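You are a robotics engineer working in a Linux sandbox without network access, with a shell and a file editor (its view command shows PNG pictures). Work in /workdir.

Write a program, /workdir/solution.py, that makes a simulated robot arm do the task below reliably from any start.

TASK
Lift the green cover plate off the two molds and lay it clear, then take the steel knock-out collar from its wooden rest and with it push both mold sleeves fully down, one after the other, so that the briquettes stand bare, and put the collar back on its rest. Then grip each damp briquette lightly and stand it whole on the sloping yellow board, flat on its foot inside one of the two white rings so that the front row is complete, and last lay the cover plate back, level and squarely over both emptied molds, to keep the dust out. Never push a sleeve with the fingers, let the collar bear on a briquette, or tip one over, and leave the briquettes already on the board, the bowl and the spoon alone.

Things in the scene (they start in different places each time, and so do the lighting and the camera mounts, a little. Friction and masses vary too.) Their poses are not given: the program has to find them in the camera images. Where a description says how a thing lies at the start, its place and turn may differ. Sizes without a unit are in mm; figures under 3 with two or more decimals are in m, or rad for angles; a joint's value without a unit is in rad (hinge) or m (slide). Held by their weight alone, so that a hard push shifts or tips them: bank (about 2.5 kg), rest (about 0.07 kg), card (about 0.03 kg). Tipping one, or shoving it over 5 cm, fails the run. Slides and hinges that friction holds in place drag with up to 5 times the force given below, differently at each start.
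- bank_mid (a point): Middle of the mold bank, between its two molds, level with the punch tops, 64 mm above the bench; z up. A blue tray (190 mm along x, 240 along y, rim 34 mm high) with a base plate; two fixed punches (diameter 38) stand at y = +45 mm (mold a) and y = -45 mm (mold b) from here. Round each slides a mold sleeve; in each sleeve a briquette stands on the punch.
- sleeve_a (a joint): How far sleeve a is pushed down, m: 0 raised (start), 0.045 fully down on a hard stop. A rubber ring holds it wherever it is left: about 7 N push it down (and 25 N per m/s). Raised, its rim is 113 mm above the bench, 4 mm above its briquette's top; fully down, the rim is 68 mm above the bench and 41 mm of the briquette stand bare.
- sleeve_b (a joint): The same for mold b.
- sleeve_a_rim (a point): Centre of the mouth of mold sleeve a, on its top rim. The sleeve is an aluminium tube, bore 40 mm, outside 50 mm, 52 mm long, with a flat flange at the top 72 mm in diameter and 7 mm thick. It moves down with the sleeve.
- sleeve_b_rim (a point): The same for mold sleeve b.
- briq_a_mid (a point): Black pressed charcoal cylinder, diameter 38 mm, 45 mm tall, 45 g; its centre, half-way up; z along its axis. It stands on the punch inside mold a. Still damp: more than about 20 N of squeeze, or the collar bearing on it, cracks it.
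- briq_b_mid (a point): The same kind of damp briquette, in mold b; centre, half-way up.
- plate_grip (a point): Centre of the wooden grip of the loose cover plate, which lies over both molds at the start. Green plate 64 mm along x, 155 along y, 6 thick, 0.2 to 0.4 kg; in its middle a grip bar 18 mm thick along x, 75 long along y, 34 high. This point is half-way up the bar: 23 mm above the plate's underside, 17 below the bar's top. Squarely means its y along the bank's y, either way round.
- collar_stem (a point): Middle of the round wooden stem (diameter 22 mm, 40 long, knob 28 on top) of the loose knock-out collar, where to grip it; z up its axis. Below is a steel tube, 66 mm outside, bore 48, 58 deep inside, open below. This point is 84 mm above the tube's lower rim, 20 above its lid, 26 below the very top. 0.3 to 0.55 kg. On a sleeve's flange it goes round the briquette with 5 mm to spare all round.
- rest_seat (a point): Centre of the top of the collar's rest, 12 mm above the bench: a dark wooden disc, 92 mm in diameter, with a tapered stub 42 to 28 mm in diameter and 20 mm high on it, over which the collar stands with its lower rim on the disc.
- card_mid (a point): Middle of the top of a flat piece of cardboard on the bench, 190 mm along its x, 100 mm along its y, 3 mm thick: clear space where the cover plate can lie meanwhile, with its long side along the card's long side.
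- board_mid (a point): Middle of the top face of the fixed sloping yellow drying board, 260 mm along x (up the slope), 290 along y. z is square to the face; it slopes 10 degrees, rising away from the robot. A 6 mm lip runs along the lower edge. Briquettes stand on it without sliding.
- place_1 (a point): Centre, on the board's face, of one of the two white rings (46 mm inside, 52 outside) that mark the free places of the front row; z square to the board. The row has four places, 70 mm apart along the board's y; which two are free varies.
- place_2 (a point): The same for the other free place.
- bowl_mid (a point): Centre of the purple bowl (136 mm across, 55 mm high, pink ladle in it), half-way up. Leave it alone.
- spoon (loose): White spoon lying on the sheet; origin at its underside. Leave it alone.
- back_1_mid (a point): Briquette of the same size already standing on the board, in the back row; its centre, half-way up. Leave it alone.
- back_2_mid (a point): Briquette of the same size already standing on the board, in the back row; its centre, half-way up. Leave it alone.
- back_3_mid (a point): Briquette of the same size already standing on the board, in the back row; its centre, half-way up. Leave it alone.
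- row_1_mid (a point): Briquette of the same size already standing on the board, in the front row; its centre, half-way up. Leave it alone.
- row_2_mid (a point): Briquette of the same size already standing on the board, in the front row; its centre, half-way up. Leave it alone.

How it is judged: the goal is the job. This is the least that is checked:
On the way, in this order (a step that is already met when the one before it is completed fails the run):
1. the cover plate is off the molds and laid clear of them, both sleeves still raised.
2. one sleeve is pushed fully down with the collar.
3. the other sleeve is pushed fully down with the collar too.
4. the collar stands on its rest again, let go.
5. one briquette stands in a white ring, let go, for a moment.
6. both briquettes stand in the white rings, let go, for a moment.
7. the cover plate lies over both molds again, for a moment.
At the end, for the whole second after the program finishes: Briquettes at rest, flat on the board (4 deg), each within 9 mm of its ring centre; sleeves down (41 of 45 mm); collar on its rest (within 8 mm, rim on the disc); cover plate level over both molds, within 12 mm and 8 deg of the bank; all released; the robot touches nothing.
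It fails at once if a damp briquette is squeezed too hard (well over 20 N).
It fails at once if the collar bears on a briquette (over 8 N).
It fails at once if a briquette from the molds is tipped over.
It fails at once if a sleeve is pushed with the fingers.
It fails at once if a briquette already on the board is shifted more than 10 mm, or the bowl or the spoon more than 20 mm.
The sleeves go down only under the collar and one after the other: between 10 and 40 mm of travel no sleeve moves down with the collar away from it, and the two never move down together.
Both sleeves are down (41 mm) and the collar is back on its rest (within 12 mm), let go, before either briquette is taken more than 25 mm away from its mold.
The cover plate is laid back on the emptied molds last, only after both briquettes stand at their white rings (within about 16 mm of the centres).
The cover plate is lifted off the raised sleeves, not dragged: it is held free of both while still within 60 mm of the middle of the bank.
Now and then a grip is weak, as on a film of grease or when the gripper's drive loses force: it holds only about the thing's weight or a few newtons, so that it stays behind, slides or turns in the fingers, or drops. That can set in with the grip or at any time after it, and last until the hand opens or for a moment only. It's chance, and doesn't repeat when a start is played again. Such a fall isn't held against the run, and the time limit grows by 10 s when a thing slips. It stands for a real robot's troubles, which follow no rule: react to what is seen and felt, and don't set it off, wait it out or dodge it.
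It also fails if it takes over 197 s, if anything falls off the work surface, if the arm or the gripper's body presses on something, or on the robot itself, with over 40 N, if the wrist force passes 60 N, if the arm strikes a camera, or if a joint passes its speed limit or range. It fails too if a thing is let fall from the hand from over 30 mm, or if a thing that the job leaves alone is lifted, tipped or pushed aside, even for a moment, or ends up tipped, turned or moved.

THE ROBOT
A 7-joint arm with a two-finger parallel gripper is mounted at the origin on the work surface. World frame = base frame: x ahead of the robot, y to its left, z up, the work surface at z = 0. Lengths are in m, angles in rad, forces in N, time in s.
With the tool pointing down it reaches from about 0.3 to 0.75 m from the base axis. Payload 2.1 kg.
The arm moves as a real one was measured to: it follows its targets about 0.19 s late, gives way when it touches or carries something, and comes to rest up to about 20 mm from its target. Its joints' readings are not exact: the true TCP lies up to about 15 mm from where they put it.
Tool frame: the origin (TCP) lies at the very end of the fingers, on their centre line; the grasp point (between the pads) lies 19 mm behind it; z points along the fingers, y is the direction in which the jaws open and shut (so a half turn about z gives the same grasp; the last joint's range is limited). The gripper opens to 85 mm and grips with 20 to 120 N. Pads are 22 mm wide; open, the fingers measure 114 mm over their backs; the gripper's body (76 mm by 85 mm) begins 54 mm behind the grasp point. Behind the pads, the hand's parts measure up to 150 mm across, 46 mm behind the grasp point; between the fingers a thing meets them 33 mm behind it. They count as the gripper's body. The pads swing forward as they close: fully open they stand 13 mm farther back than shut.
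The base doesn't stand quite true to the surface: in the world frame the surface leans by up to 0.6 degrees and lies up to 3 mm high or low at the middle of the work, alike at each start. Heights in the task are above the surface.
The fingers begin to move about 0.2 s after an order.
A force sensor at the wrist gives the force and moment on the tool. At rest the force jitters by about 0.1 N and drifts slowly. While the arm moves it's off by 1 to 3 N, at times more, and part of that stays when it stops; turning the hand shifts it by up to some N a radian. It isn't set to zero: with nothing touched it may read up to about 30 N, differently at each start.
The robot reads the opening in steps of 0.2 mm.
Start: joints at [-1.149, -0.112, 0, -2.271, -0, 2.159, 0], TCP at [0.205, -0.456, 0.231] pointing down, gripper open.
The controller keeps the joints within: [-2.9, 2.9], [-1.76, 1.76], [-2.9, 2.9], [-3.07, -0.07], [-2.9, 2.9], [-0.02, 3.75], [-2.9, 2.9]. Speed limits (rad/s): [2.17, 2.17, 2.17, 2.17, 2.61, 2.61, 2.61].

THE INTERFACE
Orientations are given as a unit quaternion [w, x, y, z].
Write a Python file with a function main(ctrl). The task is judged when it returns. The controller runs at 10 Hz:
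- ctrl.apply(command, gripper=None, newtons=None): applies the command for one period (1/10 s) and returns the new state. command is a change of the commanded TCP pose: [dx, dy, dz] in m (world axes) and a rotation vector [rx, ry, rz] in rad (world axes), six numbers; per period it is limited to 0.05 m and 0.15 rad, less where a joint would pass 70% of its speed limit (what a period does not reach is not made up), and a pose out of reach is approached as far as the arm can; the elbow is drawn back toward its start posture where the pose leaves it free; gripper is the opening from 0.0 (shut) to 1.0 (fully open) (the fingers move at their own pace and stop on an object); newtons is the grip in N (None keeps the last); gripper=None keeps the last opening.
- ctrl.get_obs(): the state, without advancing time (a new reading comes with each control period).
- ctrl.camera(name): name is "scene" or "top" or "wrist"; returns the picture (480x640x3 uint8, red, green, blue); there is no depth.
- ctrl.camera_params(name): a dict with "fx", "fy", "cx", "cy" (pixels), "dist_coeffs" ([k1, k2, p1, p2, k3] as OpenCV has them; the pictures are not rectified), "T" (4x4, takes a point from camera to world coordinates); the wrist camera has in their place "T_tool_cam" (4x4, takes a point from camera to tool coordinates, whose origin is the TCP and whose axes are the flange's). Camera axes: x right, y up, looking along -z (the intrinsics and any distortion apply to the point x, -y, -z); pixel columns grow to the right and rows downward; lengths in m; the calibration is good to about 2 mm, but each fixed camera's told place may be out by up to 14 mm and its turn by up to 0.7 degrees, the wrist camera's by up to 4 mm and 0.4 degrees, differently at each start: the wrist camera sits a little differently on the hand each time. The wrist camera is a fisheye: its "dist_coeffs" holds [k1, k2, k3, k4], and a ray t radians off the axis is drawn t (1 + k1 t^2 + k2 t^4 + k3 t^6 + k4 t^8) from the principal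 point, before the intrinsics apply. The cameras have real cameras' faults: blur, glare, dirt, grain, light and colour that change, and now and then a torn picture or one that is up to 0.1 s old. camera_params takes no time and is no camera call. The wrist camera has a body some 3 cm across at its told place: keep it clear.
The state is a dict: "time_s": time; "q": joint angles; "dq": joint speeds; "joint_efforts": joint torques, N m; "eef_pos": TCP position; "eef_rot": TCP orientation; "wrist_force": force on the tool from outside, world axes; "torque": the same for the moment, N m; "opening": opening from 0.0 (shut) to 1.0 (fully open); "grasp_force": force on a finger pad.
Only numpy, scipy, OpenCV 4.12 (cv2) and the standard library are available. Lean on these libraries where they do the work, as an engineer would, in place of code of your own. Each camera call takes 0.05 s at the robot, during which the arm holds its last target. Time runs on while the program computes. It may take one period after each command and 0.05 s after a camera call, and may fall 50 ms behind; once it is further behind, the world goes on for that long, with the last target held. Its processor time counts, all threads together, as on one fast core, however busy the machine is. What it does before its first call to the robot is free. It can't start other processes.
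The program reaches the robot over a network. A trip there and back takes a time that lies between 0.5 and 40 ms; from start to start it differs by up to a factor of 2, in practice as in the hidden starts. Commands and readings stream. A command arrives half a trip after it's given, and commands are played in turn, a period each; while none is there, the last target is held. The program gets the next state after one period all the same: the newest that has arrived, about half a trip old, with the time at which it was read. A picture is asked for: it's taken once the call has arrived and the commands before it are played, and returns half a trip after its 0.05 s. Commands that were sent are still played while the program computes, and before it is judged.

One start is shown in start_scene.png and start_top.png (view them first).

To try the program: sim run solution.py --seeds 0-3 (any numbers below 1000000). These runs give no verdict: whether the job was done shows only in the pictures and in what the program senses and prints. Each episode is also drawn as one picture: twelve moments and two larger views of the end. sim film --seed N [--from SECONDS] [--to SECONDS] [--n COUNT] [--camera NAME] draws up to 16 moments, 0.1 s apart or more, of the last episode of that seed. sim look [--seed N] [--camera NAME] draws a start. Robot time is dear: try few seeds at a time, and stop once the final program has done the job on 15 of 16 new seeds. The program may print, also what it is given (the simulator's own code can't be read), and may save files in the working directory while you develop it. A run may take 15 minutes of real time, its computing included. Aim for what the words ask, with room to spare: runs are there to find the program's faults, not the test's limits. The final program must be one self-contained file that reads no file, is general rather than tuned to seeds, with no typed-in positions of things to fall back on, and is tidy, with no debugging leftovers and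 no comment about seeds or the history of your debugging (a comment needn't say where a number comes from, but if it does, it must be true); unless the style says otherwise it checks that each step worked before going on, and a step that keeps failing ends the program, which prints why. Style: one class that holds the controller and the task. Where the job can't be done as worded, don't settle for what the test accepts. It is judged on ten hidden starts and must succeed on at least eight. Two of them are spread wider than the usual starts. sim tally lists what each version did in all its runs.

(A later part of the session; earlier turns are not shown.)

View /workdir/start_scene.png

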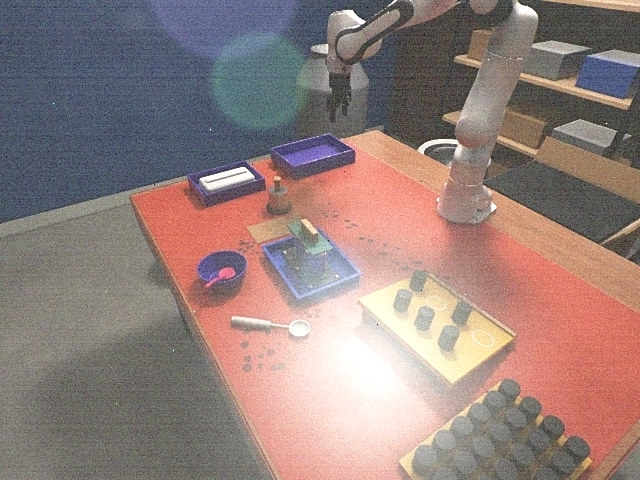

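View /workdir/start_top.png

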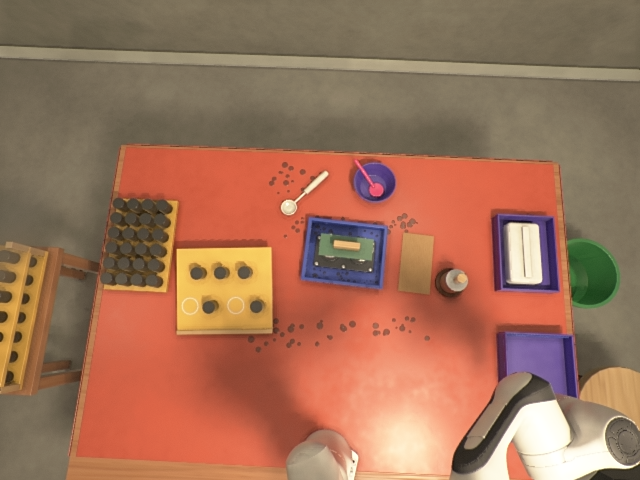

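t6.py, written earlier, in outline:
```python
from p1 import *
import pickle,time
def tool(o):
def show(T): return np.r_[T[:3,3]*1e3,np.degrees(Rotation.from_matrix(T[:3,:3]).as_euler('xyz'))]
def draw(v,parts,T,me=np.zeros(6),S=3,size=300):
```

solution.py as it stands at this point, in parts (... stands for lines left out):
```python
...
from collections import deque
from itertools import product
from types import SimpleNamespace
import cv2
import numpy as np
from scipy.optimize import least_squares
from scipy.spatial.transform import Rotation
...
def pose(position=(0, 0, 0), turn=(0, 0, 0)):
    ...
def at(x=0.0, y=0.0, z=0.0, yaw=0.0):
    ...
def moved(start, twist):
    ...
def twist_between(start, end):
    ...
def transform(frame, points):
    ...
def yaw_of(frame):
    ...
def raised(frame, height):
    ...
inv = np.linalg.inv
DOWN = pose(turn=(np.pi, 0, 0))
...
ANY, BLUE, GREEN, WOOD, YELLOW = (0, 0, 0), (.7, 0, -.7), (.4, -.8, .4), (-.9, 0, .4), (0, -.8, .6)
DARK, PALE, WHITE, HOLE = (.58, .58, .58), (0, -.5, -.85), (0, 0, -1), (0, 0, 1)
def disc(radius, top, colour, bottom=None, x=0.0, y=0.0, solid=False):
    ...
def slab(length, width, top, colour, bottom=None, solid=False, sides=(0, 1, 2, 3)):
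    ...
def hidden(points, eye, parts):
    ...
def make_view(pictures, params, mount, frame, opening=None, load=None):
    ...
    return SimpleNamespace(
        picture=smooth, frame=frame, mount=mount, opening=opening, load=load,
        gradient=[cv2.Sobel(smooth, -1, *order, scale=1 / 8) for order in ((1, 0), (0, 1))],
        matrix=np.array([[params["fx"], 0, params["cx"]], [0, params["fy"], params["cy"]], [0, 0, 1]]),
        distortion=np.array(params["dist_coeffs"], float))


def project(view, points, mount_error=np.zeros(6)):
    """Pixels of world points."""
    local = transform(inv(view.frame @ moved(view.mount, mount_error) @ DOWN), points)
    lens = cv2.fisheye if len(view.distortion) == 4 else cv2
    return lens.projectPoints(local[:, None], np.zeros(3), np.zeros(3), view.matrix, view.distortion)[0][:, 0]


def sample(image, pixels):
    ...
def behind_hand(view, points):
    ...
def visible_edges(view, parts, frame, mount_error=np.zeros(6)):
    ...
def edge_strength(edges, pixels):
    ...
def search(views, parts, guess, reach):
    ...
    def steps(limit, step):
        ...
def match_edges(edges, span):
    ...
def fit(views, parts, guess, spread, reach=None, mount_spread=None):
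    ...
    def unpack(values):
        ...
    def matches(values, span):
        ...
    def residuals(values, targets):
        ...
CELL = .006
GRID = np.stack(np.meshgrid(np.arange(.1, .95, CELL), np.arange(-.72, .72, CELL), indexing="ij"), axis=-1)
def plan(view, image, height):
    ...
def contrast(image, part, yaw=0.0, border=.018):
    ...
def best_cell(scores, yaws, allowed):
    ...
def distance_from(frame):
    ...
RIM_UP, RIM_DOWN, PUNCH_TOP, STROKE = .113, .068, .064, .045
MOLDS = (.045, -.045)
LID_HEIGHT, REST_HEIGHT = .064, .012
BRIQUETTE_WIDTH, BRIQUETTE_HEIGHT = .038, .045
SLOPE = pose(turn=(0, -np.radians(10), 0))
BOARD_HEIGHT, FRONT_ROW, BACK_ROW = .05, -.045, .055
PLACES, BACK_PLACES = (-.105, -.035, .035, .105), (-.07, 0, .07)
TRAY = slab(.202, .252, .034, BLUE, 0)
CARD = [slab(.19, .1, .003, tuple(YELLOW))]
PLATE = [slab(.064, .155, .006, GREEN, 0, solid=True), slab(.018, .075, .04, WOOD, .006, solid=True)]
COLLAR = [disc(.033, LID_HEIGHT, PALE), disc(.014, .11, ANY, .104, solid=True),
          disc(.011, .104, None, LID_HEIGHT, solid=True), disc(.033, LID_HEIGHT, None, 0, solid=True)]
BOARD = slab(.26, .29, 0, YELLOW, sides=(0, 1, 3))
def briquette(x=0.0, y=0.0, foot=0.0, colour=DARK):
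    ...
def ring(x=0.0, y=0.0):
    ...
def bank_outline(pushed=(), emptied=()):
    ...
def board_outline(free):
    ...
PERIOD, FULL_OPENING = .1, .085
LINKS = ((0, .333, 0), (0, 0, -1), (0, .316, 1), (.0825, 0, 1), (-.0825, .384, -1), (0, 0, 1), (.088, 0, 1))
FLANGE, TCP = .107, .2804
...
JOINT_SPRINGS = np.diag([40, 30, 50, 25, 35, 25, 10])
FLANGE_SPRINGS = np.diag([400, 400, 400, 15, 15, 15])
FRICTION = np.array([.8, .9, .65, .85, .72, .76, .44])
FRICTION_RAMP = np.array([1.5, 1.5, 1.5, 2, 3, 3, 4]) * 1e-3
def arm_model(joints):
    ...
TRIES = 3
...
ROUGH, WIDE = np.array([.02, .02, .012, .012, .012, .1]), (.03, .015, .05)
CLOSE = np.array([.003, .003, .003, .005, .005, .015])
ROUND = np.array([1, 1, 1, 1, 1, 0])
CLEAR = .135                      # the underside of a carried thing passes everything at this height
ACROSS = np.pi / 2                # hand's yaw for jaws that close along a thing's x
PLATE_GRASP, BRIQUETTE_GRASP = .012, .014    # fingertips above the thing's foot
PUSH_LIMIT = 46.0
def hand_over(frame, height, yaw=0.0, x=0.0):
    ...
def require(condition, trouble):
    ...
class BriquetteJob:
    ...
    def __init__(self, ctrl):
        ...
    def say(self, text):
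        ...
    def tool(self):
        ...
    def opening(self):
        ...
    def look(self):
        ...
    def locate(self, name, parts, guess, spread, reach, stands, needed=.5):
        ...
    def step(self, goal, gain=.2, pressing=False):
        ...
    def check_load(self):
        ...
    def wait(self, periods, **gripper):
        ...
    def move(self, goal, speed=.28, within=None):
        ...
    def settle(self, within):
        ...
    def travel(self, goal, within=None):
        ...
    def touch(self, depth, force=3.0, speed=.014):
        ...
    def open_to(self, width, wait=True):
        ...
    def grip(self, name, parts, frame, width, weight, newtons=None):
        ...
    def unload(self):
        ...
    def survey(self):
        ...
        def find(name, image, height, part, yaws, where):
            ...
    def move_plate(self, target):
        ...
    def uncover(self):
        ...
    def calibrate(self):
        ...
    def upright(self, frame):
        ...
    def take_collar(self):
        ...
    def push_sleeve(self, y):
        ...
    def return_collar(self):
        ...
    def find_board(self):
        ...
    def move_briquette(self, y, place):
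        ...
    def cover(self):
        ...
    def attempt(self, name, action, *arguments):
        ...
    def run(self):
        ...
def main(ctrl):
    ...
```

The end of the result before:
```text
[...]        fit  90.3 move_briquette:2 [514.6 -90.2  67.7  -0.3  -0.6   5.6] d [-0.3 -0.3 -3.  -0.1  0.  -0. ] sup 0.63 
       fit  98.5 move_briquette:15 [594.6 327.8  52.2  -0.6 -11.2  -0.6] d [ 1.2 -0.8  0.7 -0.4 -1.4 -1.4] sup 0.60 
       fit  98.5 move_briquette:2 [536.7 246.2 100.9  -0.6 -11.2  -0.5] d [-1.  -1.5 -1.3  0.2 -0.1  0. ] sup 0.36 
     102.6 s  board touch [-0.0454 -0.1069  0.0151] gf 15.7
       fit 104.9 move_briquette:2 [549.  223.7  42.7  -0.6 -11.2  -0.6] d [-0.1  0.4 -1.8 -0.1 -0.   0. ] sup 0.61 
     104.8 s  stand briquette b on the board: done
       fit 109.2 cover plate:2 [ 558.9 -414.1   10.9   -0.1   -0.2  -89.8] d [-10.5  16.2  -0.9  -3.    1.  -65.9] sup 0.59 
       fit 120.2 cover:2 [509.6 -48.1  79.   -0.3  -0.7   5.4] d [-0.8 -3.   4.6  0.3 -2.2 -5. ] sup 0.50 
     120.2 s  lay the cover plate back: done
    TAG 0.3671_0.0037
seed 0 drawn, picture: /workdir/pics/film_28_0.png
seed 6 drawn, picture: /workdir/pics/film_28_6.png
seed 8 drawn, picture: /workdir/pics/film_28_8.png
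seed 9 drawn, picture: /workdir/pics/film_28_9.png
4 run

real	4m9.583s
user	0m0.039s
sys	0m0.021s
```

```bash
cd /workdir; cat > rp.py <<'E'
import importlib,sys,glob,os
from solution import *
import solution as S, pickle
from t6 import show,sheet
np.set_printoptions(precision=1,suppress=True,linewidth=200)
def load(tag):
    P,log,notes=pickle.load(open(f'd/run_{tag}.pkl','rb'));n=pickle.load(open(f'd/n_{tag}.pkl','rb'))
    img=sum((pickle.load(open(f'd/img_{tag}_{k:03d}.pkl','rb')) for k in range(0,n,50)),[])
    return P,log,notes,img
def parts_of(ps):
    out=[]
    for p in ps:
        q=SimpleNamespace(**{k:v for k,v in p.items() if k!='cl'});c=p['cl']
        q.distance=(lambda p,c=c:(np.abs(p)-c[0]).max(axis=-1)) if len(c)==1 else (lambda p,c=c:np.linalg.norm(p-(c[1],c[2]),axis=-1)-c[0])
        out.append(q)
    return out
def views_of(n,P,img):
    return [make_view([img[i][2] for i in v['ids']],P[img[v['ids'][0]][0]],v['mount'],v['frame'],v['opening'],v['load'] and SimpleNamespace(parts=parts_of(v['load'][0]),pose=v['load'][1])) for v in n['views']]
def draw(v,parts,T,me=np.zeros(6),size=240,out=480,label=''):
    e=visible_edges(v,parts,T,me)
    if len(e.points): size=int(np.clip((e.pixels.max(0)-e.pixels.min(0)).max()+40,120,470));c=(e.pixels.min(0)+e.pixels.max(0))/2
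    else: c=np.array([320,240])
    c=np.clip(c-size/2,0,[640-size,480-size]).astype(int);K=out/size
    im=cv2.resize(v.picture[c[1]:c[1]+size,c[0]:c[0]+size].astype('u1')[...,::-1],(out,out),interpolation=2)
    if len(e.points):
      o,w=match_edges(e,3)
      for p,oo,ww in zip(e.pixels,o,w): cv2.circle(im,tuple(((p-c+.5)*K-.5).round().astype(int).tolist()),1,(0,255,0) if abs(oo)<1.5 and ww>.5 else (255,0,255),-1)
    cv2.putText(im,label,(4,16),0,.55,(0,0,0),3);cv2.putText(im,label,(4,16),0,.55,(255,255,255),1)
    return im
if __name__=='__main__':
    I=[]
    for tag in sys.argv[1].split(','):
      P,log,notes,img=load(tag)
      for n in notes:
        if 'views' in n and not n['name'].startswith('survey') and (len(sys.argv)<3 or any(k in n['name'] for k in sys.argv[2].split(','))):
            for v in views_of(n,P,img): I.append(draw(v,parts_of(n['parts']),n['r']['pose'],n['r']['mount_error'],out=400,label='%s %.0f %.2f'%(n['name'],n['t'],n['r']['support'])))
    sheet(I,5,'m1.png')
E
python3 rp.py 0.3472_0.0146; cp m1.png m2.png; python3 rp.py 0.3671_0.0037
```

View /workdir/m2.png

View /workdir/m1.png

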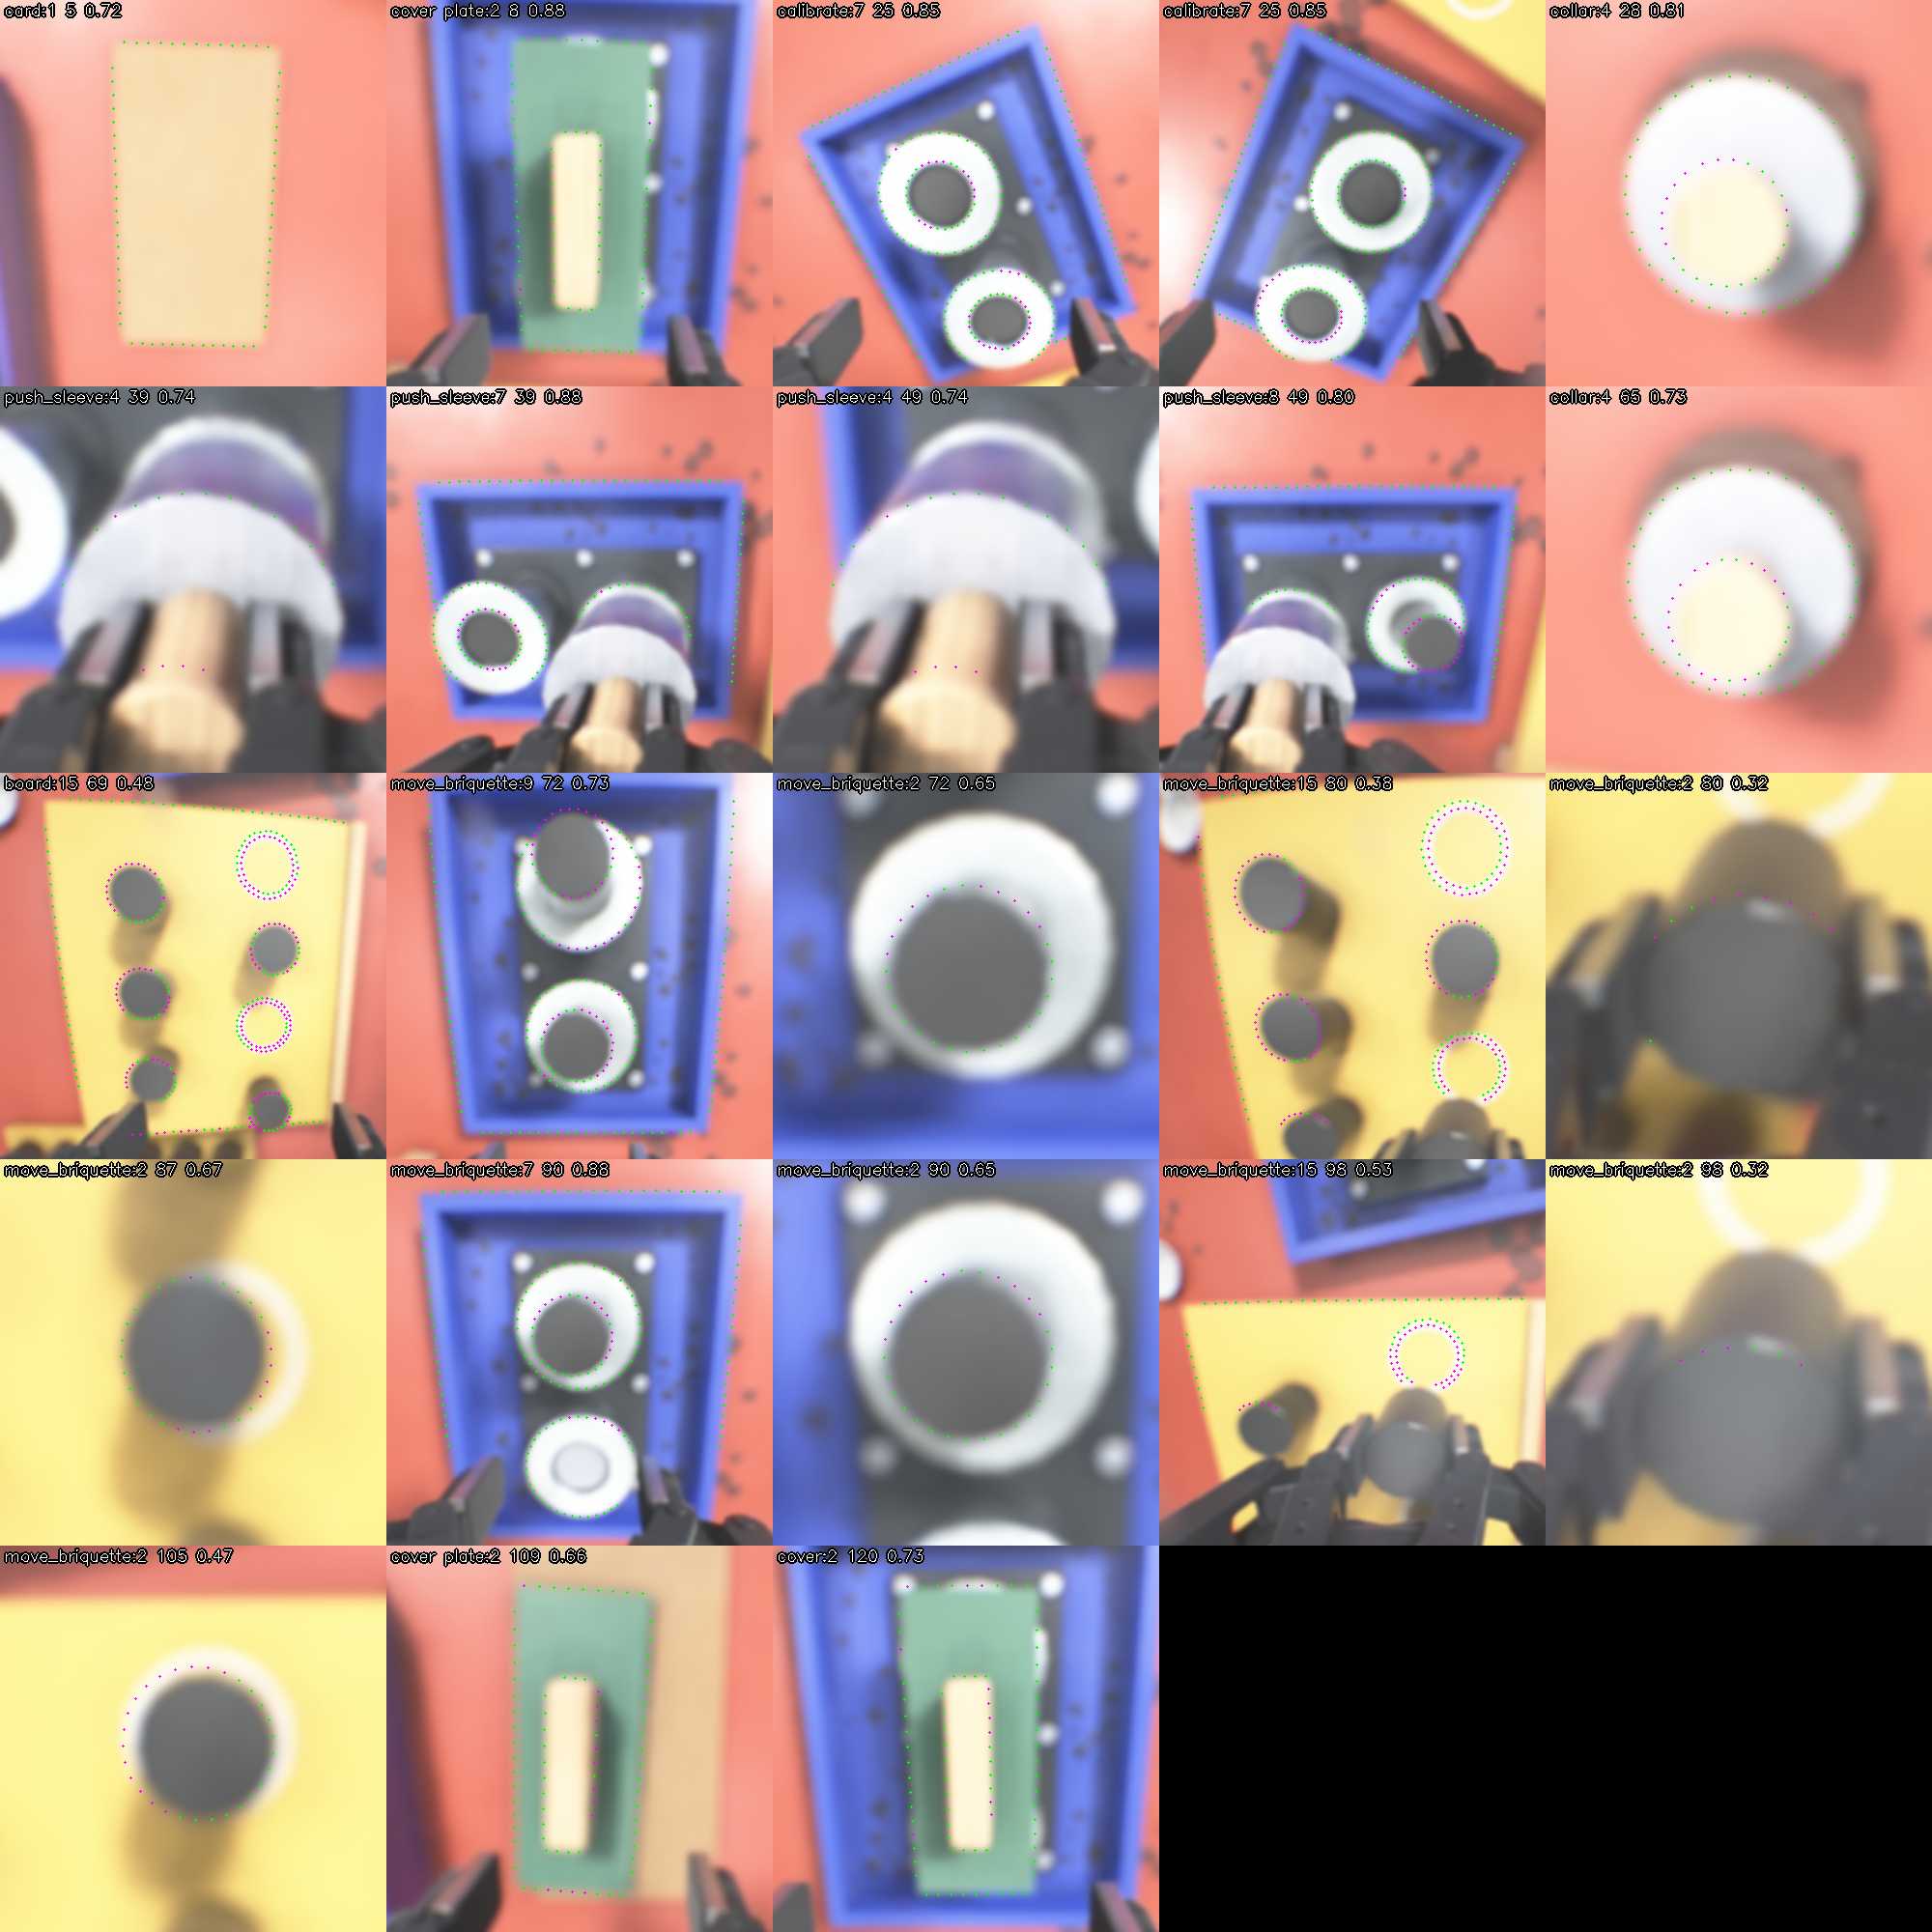

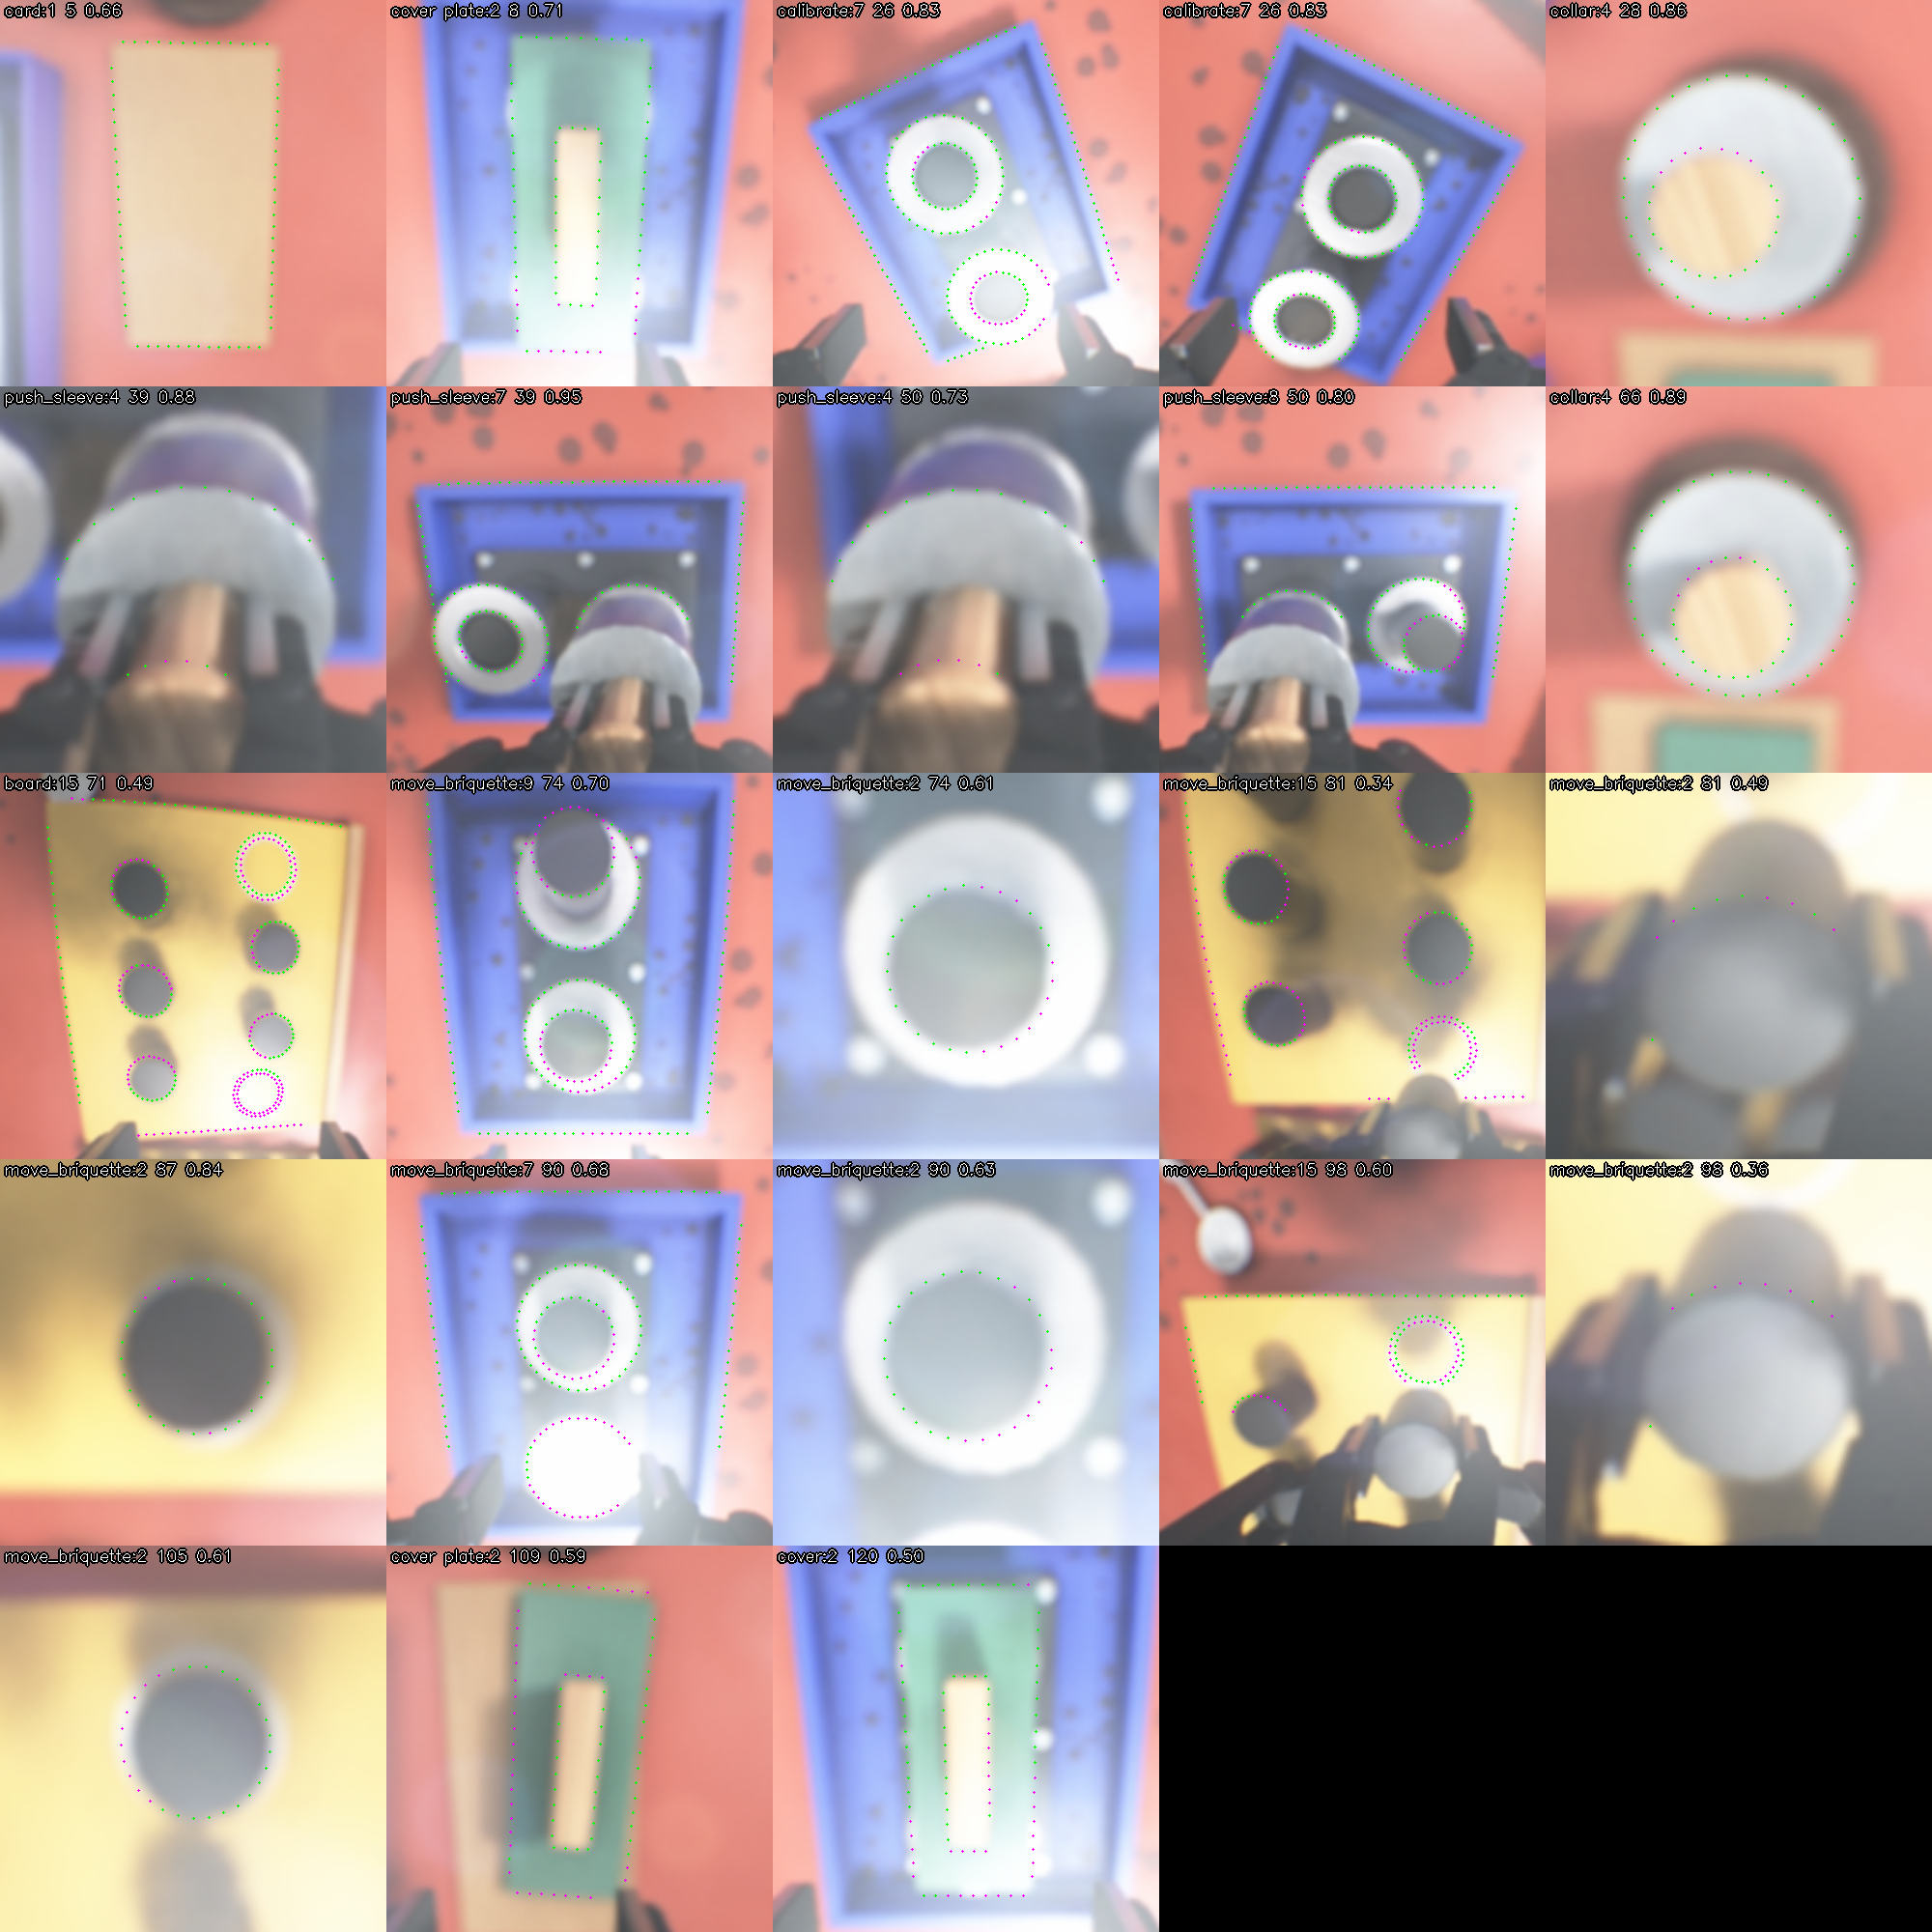

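```bash
cd /workdir; sim film --seed 9 --from 64 --to 109 --n 16 --camera top
```

View /workdir/pics/film_28_9.png

```text
picture: /workdir/pics/part_2_9.png
```

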